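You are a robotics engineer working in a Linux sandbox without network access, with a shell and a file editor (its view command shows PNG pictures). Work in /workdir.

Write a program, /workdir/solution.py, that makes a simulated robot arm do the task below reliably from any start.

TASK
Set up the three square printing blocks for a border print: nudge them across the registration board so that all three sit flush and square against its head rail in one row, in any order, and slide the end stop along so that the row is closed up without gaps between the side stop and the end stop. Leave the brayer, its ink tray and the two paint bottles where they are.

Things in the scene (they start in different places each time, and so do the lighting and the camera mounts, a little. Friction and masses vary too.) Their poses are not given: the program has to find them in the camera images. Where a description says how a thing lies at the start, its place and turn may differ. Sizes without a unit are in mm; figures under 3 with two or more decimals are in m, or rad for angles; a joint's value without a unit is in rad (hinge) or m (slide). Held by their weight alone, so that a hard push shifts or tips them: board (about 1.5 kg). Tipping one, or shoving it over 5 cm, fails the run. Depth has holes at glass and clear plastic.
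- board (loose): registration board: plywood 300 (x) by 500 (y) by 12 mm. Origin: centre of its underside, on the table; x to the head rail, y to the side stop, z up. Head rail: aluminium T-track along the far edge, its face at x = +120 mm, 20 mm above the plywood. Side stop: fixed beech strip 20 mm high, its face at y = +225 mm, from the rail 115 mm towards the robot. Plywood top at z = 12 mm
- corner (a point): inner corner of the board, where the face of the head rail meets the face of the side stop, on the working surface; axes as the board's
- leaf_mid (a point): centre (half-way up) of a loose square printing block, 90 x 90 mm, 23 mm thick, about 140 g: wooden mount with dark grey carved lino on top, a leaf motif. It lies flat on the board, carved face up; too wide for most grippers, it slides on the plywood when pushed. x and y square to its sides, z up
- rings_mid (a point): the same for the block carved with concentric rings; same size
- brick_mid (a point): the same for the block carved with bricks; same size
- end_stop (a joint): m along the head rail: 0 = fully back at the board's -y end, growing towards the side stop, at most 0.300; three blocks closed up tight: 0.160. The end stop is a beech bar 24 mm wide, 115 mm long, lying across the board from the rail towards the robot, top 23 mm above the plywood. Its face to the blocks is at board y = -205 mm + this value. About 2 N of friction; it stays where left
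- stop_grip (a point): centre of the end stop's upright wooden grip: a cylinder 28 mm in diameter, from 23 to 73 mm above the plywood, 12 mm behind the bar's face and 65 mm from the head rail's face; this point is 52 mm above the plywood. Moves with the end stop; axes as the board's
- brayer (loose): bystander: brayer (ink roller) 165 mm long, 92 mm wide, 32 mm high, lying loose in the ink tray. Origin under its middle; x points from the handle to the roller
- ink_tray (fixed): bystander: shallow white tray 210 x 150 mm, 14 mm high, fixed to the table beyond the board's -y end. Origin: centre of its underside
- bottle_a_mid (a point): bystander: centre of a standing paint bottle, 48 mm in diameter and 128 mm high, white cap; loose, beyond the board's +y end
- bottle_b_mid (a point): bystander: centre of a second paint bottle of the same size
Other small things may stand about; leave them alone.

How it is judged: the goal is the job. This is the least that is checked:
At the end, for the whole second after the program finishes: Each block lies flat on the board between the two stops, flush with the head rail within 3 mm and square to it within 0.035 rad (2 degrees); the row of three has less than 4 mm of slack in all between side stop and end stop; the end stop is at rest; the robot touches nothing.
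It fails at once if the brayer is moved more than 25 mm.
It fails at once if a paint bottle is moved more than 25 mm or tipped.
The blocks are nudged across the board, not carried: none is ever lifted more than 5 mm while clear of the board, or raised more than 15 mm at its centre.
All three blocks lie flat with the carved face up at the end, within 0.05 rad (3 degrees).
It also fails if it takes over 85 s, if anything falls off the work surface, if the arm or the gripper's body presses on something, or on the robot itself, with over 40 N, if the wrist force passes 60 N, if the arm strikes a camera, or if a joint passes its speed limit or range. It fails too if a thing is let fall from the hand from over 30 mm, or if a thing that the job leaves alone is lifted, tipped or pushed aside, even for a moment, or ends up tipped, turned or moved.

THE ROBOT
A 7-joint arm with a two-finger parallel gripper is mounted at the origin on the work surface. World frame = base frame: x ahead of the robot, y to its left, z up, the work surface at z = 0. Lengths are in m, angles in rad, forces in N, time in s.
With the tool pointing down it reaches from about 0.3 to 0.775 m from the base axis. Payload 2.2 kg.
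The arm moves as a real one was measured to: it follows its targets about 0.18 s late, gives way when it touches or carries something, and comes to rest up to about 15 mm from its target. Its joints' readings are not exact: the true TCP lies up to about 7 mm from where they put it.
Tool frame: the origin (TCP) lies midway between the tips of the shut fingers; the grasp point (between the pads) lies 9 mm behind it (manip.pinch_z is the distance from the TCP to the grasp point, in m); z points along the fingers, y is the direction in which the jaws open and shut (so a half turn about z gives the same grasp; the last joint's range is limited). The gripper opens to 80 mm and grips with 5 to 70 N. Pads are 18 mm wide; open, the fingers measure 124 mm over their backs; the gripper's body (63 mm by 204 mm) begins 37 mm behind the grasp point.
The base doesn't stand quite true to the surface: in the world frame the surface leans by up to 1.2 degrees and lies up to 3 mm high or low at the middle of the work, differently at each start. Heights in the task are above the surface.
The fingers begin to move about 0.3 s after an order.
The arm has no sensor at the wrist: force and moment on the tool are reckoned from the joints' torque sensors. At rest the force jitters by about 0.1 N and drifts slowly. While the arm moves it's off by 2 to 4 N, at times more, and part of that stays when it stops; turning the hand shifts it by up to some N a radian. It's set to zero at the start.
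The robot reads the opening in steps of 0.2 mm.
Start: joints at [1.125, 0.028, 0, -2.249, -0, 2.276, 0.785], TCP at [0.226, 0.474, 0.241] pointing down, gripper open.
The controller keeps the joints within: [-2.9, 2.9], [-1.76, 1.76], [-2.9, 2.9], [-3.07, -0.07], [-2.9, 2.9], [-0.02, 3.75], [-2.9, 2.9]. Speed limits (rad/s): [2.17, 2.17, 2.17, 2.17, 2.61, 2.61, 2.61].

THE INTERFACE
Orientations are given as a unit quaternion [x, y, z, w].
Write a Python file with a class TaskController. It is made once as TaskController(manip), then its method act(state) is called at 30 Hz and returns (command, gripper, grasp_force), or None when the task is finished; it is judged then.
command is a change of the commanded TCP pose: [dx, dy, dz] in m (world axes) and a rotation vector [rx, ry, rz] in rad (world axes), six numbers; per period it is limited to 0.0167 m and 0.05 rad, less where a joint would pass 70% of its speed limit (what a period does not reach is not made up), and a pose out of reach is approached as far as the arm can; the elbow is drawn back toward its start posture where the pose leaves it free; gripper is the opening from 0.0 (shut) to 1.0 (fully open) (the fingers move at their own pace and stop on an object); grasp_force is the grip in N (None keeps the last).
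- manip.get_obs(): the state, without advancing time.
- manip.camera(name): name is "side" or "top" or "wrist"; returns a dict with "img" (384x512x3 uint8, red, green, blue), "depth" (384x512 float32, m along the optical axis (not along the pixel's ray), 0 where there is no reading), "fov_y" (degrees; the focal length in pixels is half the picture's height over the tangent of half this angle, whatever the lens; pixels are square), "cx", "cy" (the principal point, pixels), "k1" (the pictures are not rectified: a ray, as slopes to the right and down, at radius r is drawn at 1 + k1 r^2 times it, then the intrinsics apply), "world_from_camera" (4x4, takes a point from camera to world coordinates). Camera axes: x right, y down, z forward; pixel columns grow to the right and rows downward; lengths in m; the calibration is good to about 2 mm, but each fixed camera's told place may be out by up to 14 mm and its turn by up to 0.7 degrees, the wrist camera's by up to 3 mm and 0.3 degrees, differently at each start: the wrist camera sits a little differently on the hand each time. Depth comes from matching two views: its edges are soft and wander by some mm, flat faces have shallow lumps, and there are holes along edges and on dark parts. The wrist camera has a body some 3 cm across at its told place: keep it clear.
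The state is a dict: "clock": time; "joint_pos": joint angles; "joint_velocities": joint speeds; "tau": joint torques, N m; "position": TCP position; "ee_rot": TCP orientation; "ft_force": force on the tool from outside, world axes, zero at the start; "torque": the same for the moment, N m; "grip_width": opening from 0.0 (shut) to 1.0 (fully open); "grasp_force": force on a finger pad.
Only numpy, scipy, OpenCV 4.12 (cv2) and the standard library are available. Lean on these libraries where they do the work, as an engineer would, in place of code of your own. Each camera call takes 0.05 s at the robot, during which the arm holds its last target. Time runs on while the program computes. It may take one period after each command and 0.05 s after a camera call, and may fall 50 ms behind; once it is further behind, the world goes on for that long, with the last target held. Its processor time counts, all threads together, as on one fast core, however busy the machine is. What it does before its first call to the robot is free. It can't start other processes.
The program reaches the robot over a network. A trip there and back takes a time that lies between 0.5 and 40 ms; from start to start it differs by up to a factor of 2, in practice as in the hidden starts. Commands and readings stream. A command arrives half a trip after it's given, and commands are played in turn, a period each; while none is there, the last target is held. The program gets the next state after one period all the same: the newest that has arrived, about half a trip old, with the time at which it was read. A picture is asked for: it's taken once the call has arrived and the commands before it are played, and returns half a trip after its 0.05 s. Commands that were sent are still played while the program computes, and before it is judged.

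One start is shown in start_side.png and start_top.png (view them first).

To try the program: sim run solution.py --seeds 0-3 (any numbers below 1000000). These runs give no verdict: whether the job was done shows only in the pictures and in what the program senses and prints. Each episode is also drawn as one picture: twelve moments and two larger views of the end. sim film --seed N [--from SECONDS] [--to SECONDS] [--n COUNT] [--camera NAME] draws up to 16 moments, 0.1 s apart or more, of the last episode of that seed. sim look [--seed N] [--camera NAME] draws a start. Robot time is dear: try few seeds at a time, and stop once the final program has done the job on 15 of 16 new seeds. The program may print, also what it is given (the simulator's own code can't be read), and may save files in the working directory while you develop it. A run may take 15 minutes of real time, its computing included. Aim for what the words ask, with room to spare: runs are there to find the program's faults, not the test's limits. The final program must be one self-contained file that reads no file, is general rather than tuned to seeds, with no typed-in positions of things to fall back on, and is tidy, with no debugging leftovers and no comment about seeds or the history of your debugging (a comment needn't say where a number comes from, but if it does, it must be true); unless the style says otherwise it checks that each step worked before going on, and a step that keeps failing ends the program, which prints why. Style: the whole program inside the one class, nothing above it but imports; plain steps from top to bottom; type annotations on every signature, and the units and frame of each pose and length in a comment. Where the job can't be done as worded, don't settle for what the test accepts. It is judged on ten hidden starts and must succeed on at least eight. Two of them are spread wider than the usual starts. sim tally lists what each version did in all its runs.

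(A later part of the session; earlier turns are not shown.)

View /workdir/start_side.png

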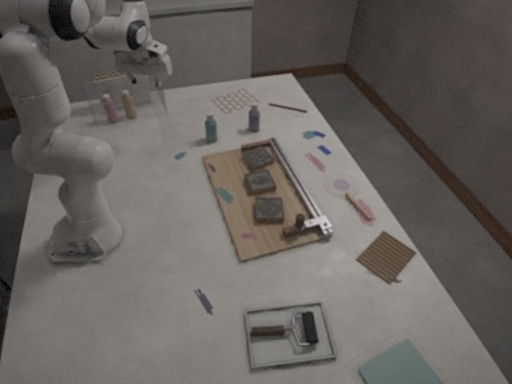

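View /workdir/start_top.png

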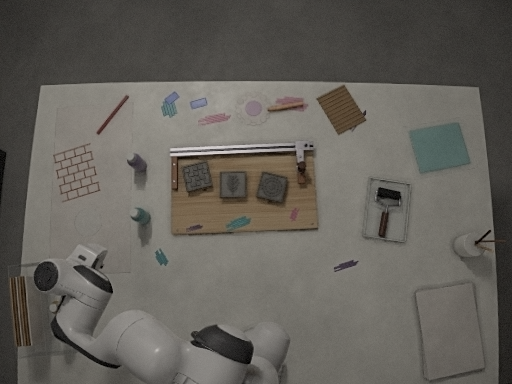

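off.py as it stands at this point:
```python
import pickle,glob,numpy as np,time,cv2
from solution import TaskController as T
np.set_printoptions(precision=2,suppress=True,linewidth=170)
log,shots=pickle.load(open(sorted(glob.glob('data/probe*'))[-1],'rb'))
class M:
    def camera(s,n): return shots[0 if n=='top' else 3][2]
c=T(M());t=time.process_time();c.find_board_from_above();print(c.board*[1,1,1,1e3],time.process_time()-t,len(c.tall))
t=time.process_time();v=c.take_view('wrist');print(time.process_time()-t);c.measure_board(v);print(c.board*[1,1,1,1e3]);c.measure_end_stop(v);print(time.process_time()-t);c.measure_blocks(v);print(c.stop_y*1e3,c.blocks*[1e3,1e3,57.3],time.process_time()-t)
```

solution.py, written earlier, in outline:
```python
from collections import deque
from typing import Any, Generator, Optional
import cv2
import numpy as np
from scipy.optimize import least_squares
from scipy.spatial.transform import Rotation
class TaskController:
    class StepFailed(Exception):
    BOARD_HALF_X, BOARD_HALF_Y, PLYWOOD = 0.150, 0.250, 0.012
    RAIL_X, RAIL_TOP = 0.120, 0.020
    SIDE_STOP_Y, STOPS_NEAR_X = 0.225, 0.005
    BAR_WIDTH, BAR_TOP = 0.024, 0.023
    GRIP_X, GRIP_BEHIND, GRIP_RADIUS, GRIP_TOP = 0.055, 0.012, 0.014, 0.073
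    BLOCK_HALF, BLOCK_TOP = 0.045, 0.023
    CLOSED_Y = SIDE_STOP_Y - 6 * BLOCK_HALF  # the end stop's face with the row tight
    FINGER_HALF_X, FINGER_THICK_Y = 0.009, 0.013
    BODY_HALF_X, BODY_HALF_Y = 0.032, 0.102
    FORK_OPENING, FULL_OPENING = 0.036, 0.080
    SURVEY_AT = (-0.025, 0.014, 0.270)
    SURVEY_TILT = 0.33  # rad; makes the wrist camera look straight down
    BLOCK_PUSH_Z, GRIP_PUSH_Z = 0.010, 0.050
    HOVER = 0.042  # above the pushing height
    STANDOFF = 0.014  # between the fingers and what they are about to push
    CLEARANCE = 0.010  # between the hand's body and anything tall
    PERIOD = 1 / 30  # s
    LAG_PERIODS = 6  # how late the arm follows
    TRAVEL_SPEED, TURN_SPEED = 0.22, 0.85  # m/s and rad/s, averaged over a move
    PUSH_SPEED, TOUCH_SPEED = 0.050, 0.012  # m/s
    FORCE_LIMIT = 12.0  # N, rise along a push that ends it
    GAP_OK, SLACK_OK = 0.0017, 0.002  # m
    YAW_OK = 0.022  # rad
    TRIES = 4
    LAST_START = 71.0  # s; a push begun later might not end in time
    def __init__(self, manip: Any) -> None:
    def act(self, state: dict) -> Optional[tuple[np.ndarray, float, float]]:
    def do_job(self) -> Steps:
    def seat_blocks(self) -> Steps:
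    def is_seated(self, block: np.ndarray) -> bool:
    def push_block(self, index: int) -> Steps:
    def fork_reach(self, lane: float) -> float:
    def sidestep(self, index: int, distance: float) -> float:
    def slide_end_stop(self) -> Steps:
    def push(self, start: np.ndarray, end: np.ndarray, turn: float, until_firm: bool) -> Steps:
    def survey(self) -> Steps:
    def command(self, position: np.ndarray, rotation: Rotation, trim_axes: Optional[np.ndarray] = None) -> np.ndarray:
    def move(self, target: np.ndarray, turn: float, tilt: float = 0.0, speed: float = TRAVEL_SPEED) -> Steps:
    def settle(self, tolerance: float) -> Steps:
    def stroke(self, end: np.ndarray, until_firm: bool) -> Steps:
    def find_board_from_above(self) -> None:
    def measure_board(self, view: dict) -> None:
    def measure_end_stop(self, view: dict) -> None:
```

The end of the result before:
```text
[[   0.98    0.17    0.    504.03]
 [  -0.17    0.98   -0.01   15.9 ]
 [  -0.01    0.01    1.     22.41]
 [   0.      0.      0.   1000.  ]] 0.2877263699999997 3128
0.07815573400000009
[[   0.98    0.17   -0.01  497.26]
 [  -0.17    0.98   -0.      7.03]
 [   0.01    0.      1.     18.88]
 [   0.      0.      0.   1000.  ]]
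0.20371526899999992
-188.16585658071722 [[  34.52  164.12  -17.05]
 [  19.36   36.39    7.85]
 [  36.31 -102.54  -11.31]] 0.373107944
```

```bash
cd /workdir; cat >> off.py <<'E'
s,_=cv2.initInverseRectificationMap(v['lens'],np.array([-.16,0,0,0]),None,np.eye(3),(512,384),cv2.CV_32FC2);a=s[20,30];print(v['lens']@np.r_[a*(1-.16*a@a),1])
E
python3 off.py | tail -1; cat solution.py devtail.py > dev.py; sim run dev.py --seeds 0
```

```text
[31.05 20.78  1.  ]
seed 0: ran (70.49 s, 0.28 s of it while the program computed)
  peaks (forces smoothed over 0.04 s; joint_speed as a share of its limit): {'wrist_N': 4.84, 'joint_speed': 0.65}
  printed:
    2.9 board [496.8  11.4  19.   -9.7] gap [40.5 55.7 38.3] y [ 163.5   36.1 -102.9] yaw [-17.    7.9 -11.2] slack 143.9
       stroke 6.8-8.4 open 0.036 firm False reg [ 3.7 -0.2  0.4] end err [-2.8  0.2 -0.5] dF [-1.3 -1.8  1.4] z 9.1..11.1
    10.8 board [496.3  11.3  19.1  -9.6] gap [40.3 55.7 22. ] y [163.4  35.8 -96.7] yaw [-17.1   8.   -3.2] slack 144.3
       stroke 14.9-16.5 open 0.0 firm True reg [ 0.2 -0.7  0.9] end err [-4.9  0.4 -0.7] dF [-3.7  1.5  2. ] z 9.2..12.3
    19.4 board [496.2  10.8  19.1  -9.6] gap [40.1 55.6  0.8] y [163.7  36.3 -92.4] yaw [-17.3   7.9  -0.2] slack 143.3
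       stroke 24.3-26.9 open 0.036 firm True reg [ 1.8 -2.3 -0.4] end err [ 0.5  0.1 -0.5] dF [-4.7  0.4 -0.3] z 8.7..10.7
    29.4 board [496.4  11.4  19.   -9.6] gap [ 0.8 55.6  0.6] y [178.3  36.4 -92.5] yaw [-0.7  7.9 -0.2] slack 143.3
       stroke 34.0-36.7 open 0.036 firm True reg [ 1.8 -1.5  0. ] end err [-0.7 -0.2 -0.5] dF [-3.3  2.2 -0.3] z 8.1..11.0
    38.9 board [496.4  11.   19.1  -9.6] gap [0.8 1.2 1. ] y [178.3  29.9 -92.3] yaw [-0.4 -1.  -0.1] slack 143.6
       stroke 43.7-48.6 open 0.0 firm True reg [1.9 1.9 1.9] end err [-1.   1.5  0.7] dF [ 1.9 -6.7  1.6] z 47.0..50.7
    51.8 board [496.3  11.   19.2  -9.6] gap [1.  1.7 2. ] y [180.  90.   0.] yaw [0.4 0.5 0.3] slack 0.5
       stroke 57.2-58.6 open 0.0 firm True reg [-0.6 -0.3  1. ] end err [-5.7  1.6  3.1] dF [ 1.2  2.5 -0. ] z 8.3..13.0
    61.6 board [496.2  10.7  19.1  -9.7] gap [1.1 1.7 1.7] y [180.  90.   0.] yaw [0.4 0.6 0. ] slack -0.1
       stroke 65.3-66.7 open 0.036 firm True reg [ 1.7 -0.9  0.6] end err [-1.7  0.7 -0.7] dF [-0.9 -0.9  1.2] z 9.2..11.8
    69.0 board [496.5  11.7  19.   -9.5] gap [0.5 0.4 1.6] y [180.  90.  -0.] yaw [-0.3 -0.3 -0.5] slack 0.3
    Done: the blocks are flush with the rail and the row is closed.
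seed 0 drawn, picture: /workdir/pics/film_2_0.png
1 run
```

View /workdir/pics/film_2_0.png

```bash
cd /workdir; cat > an.py <<'E'
import pickle,glob,numpy as np,sys,cv2
from solution import TaskController as T
np.set_printoptions(precision=1,suppress=True,linewidth=190)
log,shots,strokes=pickle.load(open(sorted(glob.glob('data/run*'))[int(sys.argv[1])],'rb'))
class M:
    def camera(s,n): return s.v
m=M();c=T(m)
if 's' in sys.argv[2]:
  for i,j,end,firm in strokes:
    B=log[i][4];c.board=B;ax=1 if end[2]>.03 else 0
    print('stroke',log[i][1]['clock'],firm)
    P=np.array([c.to_board(l[1]['position'])[ax]-end[ax] for l in log[i:j+12]])*1e3
    W=np.array([c.to_board(l[2])[ax]-end[ax] for l in log[i:j+12]])*1e3
    F=np.array([l[1]['ft_force']@B[:3,ax] for l in log[i:j+12]])
    print(' pos',P[-52::2]);print(' vel',(np.diff(P,prepend=P[0])*30)[-52::2]);print(' lag',(W-P)[-52::2]);print(' F  ',F[-52::2])
if 'e' in sys.argv[2]:
  ims=[]
  for n,t,v,B,bl,sy in shots[1::2]:
    m.v=v;c.board=B.copy();v=c.take_view('wrist');c.measure_board(v);c.measure_end_stop(v);c.measure_blocks(v)
    def grp(E):
        o=c.edge_offsets(v,E,.006)*1e3;k=np.r_[0,np.nonzero(abs(np.diff(E[:,2:],axis=0)).sum(1)>1e-6)[0]+1,len(E)]
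        return ' '.join(f'{np.nanmedian(o[a:b]):5.1f}~{np.nanstd(o[a:b]):.1f}({np.isfinite(o[a:b]).sum():3d})' if np.isfinite(o[a:b]).any() else '      -       ' for a,b in zip(k,k[1:]))
    print(f'{t:.1f} board',grp(c.board_edges()),' bar',grp(c.bar_edges()))
    for b in c.blocks: print('     blk',grp(c.block_edges(b)),np.r_[75-b[0]*1e3,b[1]*1e3,b[2]*57.3])
    xs=np.arange(.165,-.03,-.0005);ys=np.arange(.26,-.26,-.0005)
    h=c.plan_view(v,xs,ys,.022);z=cv2.applyColorMap(np.nan_to_num(np.clip((h+.014)/.045*255,0,255)).astype('u1'),cv2.COLORMAP_TURBO)
    ims.append(np.hstack([z,cv2.resize(v['img'][60:230,20:490,::-1],(1040,len(xs)),interpolation=cv2.INTER_CUBIC)]))
  cv2.imwrite('m.png',np.vstack([ims[0]]+ims[-3:]))
E
python3 an.py -1 se
```

View /workdir/m.png

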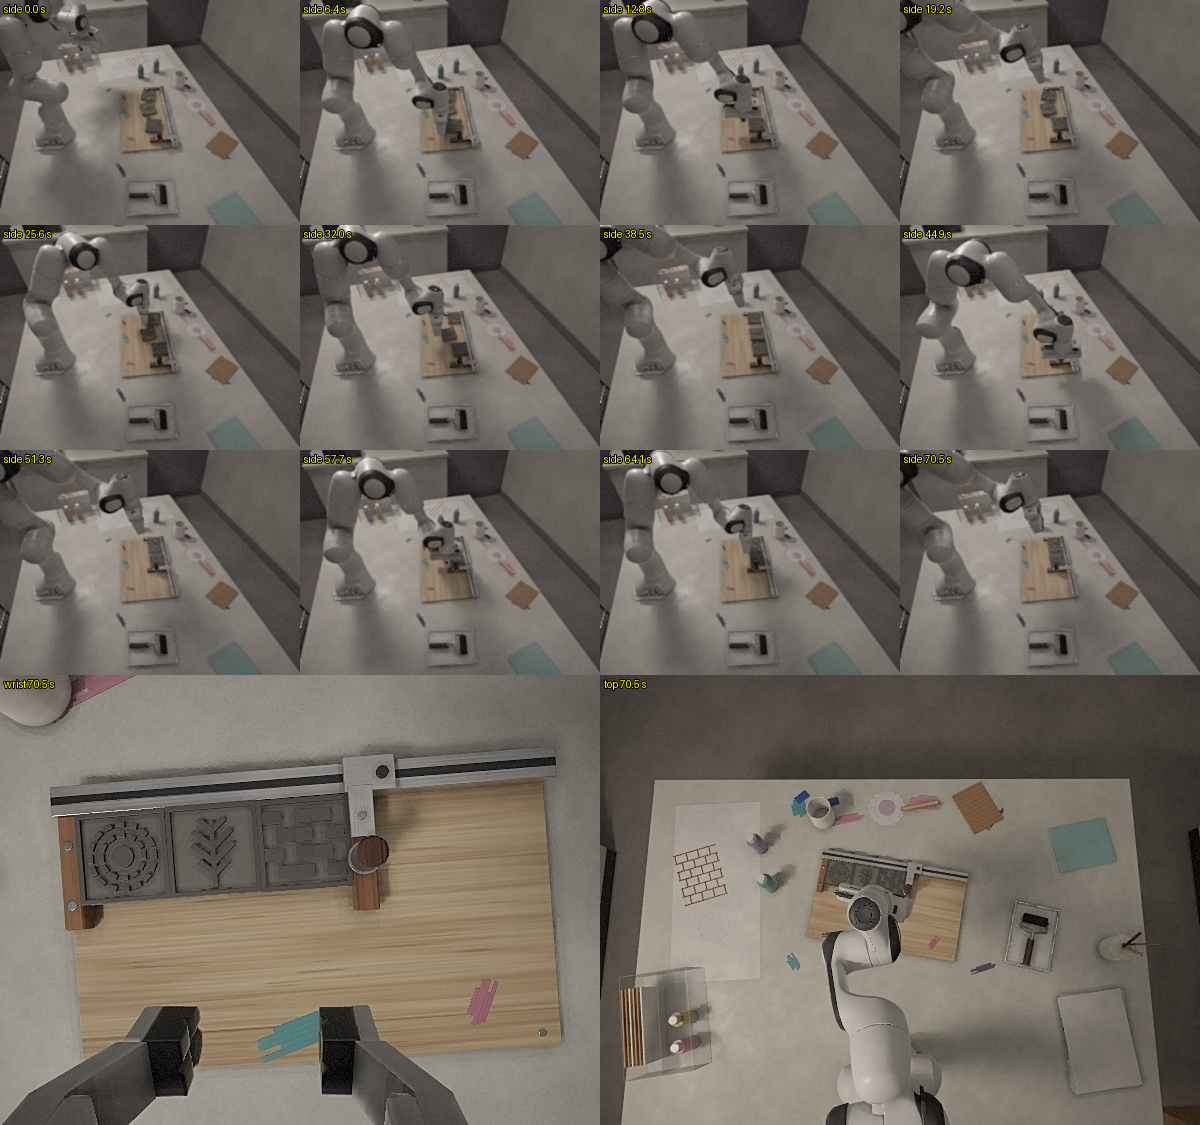

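```text
stroke 6.7917 False
 pos [-36.8 -35.1 -32.8 -29.8 -26.5 -23.2 -20.3 -17.8 -15.6 -13.7 -12.  -10.6  -9.4  -8.4  -7.5  -6.7  -6.   -5.2  -4.4  -3.6  -2.8  -2.   -1.4  -1.4  -1.7  -3.2]
 vel [ 17.1  27.3  37.6  46.2  50.7  48.7  40.4  36.   32.5  28.4  24.4  20.2  17.   14.3  12.5  11.4  11.2  11.6  11.7  12.1  12.   12.1   7.3  -1.   -6.2 -28.8]
 lag [  7.6   9.3  10.3  10.3   9.5   8.3   7.2   6.3   5.3   4.3   3.4   2.8   2.4   2.2   2.2   2.2   2.2   2.3   2.3   2.3   1.2  -4.1 -11.1 -16.9 -19.1 -17.6]
 F   [4.6 5.5 6.4 6.3 5.8 6.4 6.9 6.7 7.1 6.9 7.1 6.4 7.  6.1 6.3 6.9 6.9 5.7 5.4 5.7 4.9 6.  6.1 5.9 6.4 8.2]
stroke 14.9167 True
 pos [-37.2 -36.  -34.  -31.4 -28.3 -25.2 -22.4 -19.6 -17.1 -14.9 -13.  -11.4 -10.   -9.   -8.   -7.1  -6.3  -5.6  -5.2  -5.1  -4.9  -4.8  -4.8  -4.8  -4.9  -5.7]
 vel [ 11.3  20.9  31.6  41.5  47.8  45.   42.5  40.1  36.9  32.4  27.5  22.9  18.7  15.5  13.7  12.9  12.2  11.5   1.4   1.8   2.5   2.2  -0.3  -0.5  -2.1 -17.3]
 lag [  6.3   8.4   9.8  10.3  10.    9.3   8.5   7.5   6.4   5.2   4.2   3.4   2.9   2.6   2.5   2.4   2.4   2.4   2.8   3.5   3.2  -1.1  -7.3 -13.4 -17.5 -17.3]
 F   [-4.  -3.5 -3.3 -5.  -4.4 -5.6 -2.9 -2.1 -2.2 -4.1 -6.2 -5.6 -5.2 -5.3 -5.6 -4.5 -4.9 -6.1 -7.8 -6.5 -6.3 -6.5 -6.4 -6.6 -5.5 -3.8]
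stroke 24.3417 True
 pos [-20.5 -17.7 -15.2 -13.1 -11.3 -10.   -8.9  -8.   -7.2  -6.4  -5.6  -4.8  -4.   -3.2  -2.4  -1.7  -1.   -0.2   0.4   0.4   0.5   0.5   0.5   0.5   0.4  -0.1]
 vel [ 45.5  41.1  35.9  30.3  24.9  19.3  15.5  13.2  12.   11.8  11.7  11.8  12.2  12.1  11.7  10.8  11.   11.4   7.7   0.2   0.5   1.2  -0.8  -0.   -1.7 -10.9]
 lag [  8.7   7.4   6.1   4.9   4.    3.4   3.1   3.    3.    3.    3.    3.    3.    3.    3.    3.1   3.2   3.2   3.4   4.2   3.9  -0.4  -6.8 -13.2 -17.3 -17.4]
 F   [6.6 6.3 5.5 4.9 4.5 6.1 5.8 6.3 6.5 5.6 5.4 5.2 4.2 4.8 4.6 4.8 4.4 5.2 4.1 4.6 3.7 3.6 4.6 4.7 5.3 7.8]
stroke 34.0 True
 pos [-25.3 -22.1 -19.1 -16.5 -14.2 -12.4 -10.8  -9.5  -8.5  -7.6  -6.8  -6.   -5.3  -4.5  -3.7  -2.9  -2.1  -1.3  -0.7  -0.7  -0.7  -0.6  -0.7  -0.7  -0.8  -1.4]
 vel [ 49.1  46.9  43.2  38.1  32.5  27.1  22.1  17.7  14.7  13.   11.8  11.6  11.7  11.7  11.9  11.6  12.3  12.2   7.1  -0.2   0.4   0.6  -1.1  -0.1  -2.  -12.6]
 lag [  9.2   8.    6.8   5.5   4.3   3.2   2.4   2.    1.8   1.7   1.7   1.7   1.7   1.7   1.8   1.8   1.8   1.8   1.9   2.8   2.5  -1.5  -7.4 -13.4 -17.3 -17.3]
 F   [5.4 6.2 5.3 5.5 5.  6.8 4.7 3.7 3.4 4.  4.8 6.1 5.9 7.1 6.5 5.9 5.5 5.  3.8 4.  2.7 2.4 3.3 3.7 4.8 6.2]
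stroke 43.7167 True
 pos [-12.4 -11.   -9.9  -9.1  -8.5  -7.9  -7.2  -6.5  -5.7  -4.9  -4.1  -3.3  -2.5  -1.7  -0.9  -0.3   0.3   0.8   1.4   1.5   1.5   1.6   2.4   3.    2.9   2.5]
 vel [25.9 19.8 14.7 11.4  9.6  9.2 10.2 10.7 11.6 12.  12.1 12.3 12.3 12.1 11.8  8.9  8.1  7.9  7.8  0.2 -0.   1.9 16.1  3.3 -2.2 -6.7]
 lag [ 14.4  13.8  13.5  13.5  13.7  13.9  14.   14.1  14.1  14.1  14.1  14.1  14.1  14.1  14.1  14.3  14.5  14.8  15.   15.7  15.7  12.5   6.3  -0.7  -7.4 -13.1]
 F   [-1.8 -2.7 -3.1 -3.1 -3.8 -3.4 -4.3 -4.5 -4.4 -3.9 -3.  -2.9 -3.3 -3.9 -4.6 -4.9 -5.5 -4.6 -5.4 -5.3 -5.8 -5.  -2.8 -2.3 -0.7  1.7]
stroke 57.2333 True
 pos [-14.5 -14.5 -14.5 -14.5 -14.5 -14.5 -14.4 -14.  -13.2 -12.3 -11.4 -10.4  -9.6  -8.8  -8.2  -7.5  -6.9  -6.4  -5.9  -5.8  -5.7  -5.6  -5.5  -5.4  -5.5  -6.5]
 vel [  0.    0.    0.1  -0.   -0.1   0.3   2.1   7.4  11.7  14.2  14.6  13.6  12.5  10.8  10.    9.2   8.8   8.3   7.2   0.4   1.4   2.5   0.7  -0.1  -2.5 -19.8]
 lag [ -1.6  -0.8   0.2   1.3   2.3   3.3   4.2   4.8   4.9   4.8   4.7   4.5   4.5   4.5   4.7   4.8   5.    5.3   5.6   6.3   6.1   2.   -4.3 -10.9 -16.  -17.2]
 F   [-3.9 -4.1 -4.1 -4.1 -4.  -3.9 -4.4 -3.7 -2.9 -3.8 -2.5 -2.9 -3.4 -3.2 -4.9 -3.9 -4.6 -4.1 -3.  -3.5 -3.1 -3.8 -3.8 -3.7 -3.1 -3.5]
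stroke 65.2583 True
 pos [-16.4 -16.3 -16.  -15.3 -14.3 -13.2 -12.  -10.9 -10.   -9.2  -8.3  -7.5  -6.7  -5.8  -5.   -4.1  -3.2  -2.4  -1.8  -1.7  -1.7  -1.7  -1.7  -1.8  -1.9  -2.9]
 vel [  0.2   1.8   6.5  11.8  15.8  17.4  17.1  15.5  13.6  12.5  12.2  11.9  12.6  13.2  13.6  13.7  13.6  10.8   7.9  -1.    0.1   0.2  -1.3  -0.7  -3.2 -19.8]
 lag [  1.9   3.1   3.9   4.4   4.4   4.2   3.8   3.6   3.4   3.4   3.4   3.3   3.3   3.2   3.2   3.1   3.    3.    3.2   3.9   3.7  -0.5  -6.8 -13.1 -17.1 -16.8]
 F   [6.6 6.5 6.3 5.8 6.8 6.5 5.5 5.9 7.6 7.7 7.3 7.5 7.9 7.4 7.  7.1 7.2 7.1 5.9 5.4 5.6 5.2 5.6 6.3 7.5 8.2]
2.9 board  -0.6~0.7(139)  -1.4~0.8( 73)  -0.9~0.7( 73)  -0.6~1.5(235)  -0.1~0.6(218)  -0.1~0.4( 48)  bar  -0.4~0.5( 10)  -0.5~0.5( 14)
     blk   0.1~0.4( 41)   0.4~0.3( 42)   0.1~0.4( 35)   0.4~0.4( 42) [ 40.5 163.5 -17. ]
     blk  -0.1~0.4( 42)   0.1~0.4( 42)  -0.1~0.3( 42)   0.1~0.5( 42) [55.7 36.1  7.9]
     blk   0.4~0.3( 42)   0.1~0.4( 42)   0.4~0.4( 42)   0.1~0.5( 41) [  38.3 -102.9  -11.2]
10.8 board  -0.6~0.7(126)  -0.9~0.4( 73)  -0.9~0.6( 73)  -0.4~1.6(239)  -0.1~0.6(217)  -0.4~0.5( 47)  bar  -0.4~0.3( 10)  -0.4~0.4( 14)
     blk   0.1~0.4( 42)   0.4~0.4( 42)   0.1~0.5( 36)   0.4~0.4( 42) [ 40.3 163.4 -17.1]
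     blk   0.1~0.4( 42)   0.1~0.4( 42)   0.0~0.4( 42)   0.1~0.3( 42) [55.7 35.8  8. ]
     blk   0.4~0.3( 42)   0.4~0.4( 42)   0.4~0.3( 42)   0.4~0.4( 42) [ 22.  -96.7  -3.2]
19.4 board  -0.6~0.6(145)  -0.9~0.5( 73)  -0.6~0.7( 73)  -0.4~1.7(243)   0.1~0.6(170)  -0.4~1.1( 48)  bar  -0.2~0.2( 10)  -0.1~0.2( 14)
     blk   0.1~0.3( 42)   0.1~0.4( 41)   0.4~0.4( 36)   0.4~0.5( 41) [ 40.1 163.7 -17.3]
     blk  -0.4~0.4( 42)   0.1~0.3( 41)  -0.1~0.4( 42)  -0.1~0.3( 41) [55.6 36.3  7.9]
     blk   0.4~0.5( 41)       -          0.4~0.4( 41)  -0.1~0.4( 41) [  0.8 -92.4  -0.2]
29.4 board  -0.9~0.8(126)  -0.9~0.5( 73)  -1.4~0.6( 73)  -0.6~1.7(241)  -0.1~0.6(124)   0.9~0.3( 11)  bar  -0.4~0.4( 10)   0.0~0.5( 14)
     blk   0.1~0.3( 41)       -              -          0.1~0.5( 41) [  0.8 178.3  -0.7]
     blk  -0.1~0.5( 42)  -0.1~0.4( 42)  -0.1~0.4( 42)  -0.1~0.4( 42) [55.6 36.4  7.9]
     blk   0.4~0.3( 41)       -          0.4~0.5( 41)  -0.1~0.3( 41) [  0.6 -92.5  -0.2]
38.9 board  -0.6~0.7(127)  -0.9~0.7( 73)  -0.9~0.8( 73)  -0.4~1.8(245)   0.1~0.8( 78)   0.6~0.7( 11)  bar  -0.2~0.3( 10)  -0.1~0.3( 14)
     blk  -0.1~0.2( 42)       -              -          0.0~0.4( 42) [  0.8 178.3  -0.4]
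     blk   0.1~0.5( 41)       -         -0.1~0.7( 41)   0.1~0.5( 42) [ 1.2 29.9 -1. ]
     blk   0.4~0.6( 41)       -          0.4~0.2( 41)  -0.1~0.2( 41) [  1.  -92.3  -0.1]
51.8 board  -0.4~0.6(152)  -0.9~0.7( 73)  -1.1~0.7( 73)  -0.6~1.8(243)   0.4~0.5( 86)  -0.1~1.5( 11)  bar  -0.1~0.4( 10)  -0.1~0.3( 14)
     blk       -              -              -          0.1~0.6( 42) [  1.  180.    0.4]
     blk       -              -              -         -0.1~0.3( 41) [ 1.7 90.   0.5]
     blk       -              -              -         -0.1~0.3( 42) [2.  0.  0.3]
61.6 board  -0.6~0.6(147)  -0.9~0.5( 73)  -1.4~0.7( 73)  -0.4~1.8(242)   0.4~0.4( 86)   0.9~0.8( 11)  bar   0.1~0.3( 10)   0.0~0.4( 14)
     blk       -              -              -          0.0~0.4( 42) [  1.1 180.    0.4]
     blk       -              -              -          0.1~0.6( 41) [ 1.7 90.   0.6]
     blk       -              -              -         -0.1~0.4( 42) [1.7 0.  0. ]
69.0 board  -0.4~0.8(140)  -0.9~0.5( 66)  -0.9~0.6( 73)  -0.4~1.7(240)   0.5~0.5( 86)   1.1~0.4( 11)  bar  -0.1~0.2( 10)   0.0~0.4( 14)
     blk       -              -              -          0.1~0.3( 42) [  0.5 180.   -0.3]
     blk       -              -              -          0.1~0.3( 42) [ 0.4 90.  -0.3]
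     blk       -              -              -          0.1~0.2( 42) [ 1.6 -0.  -0.5]
```

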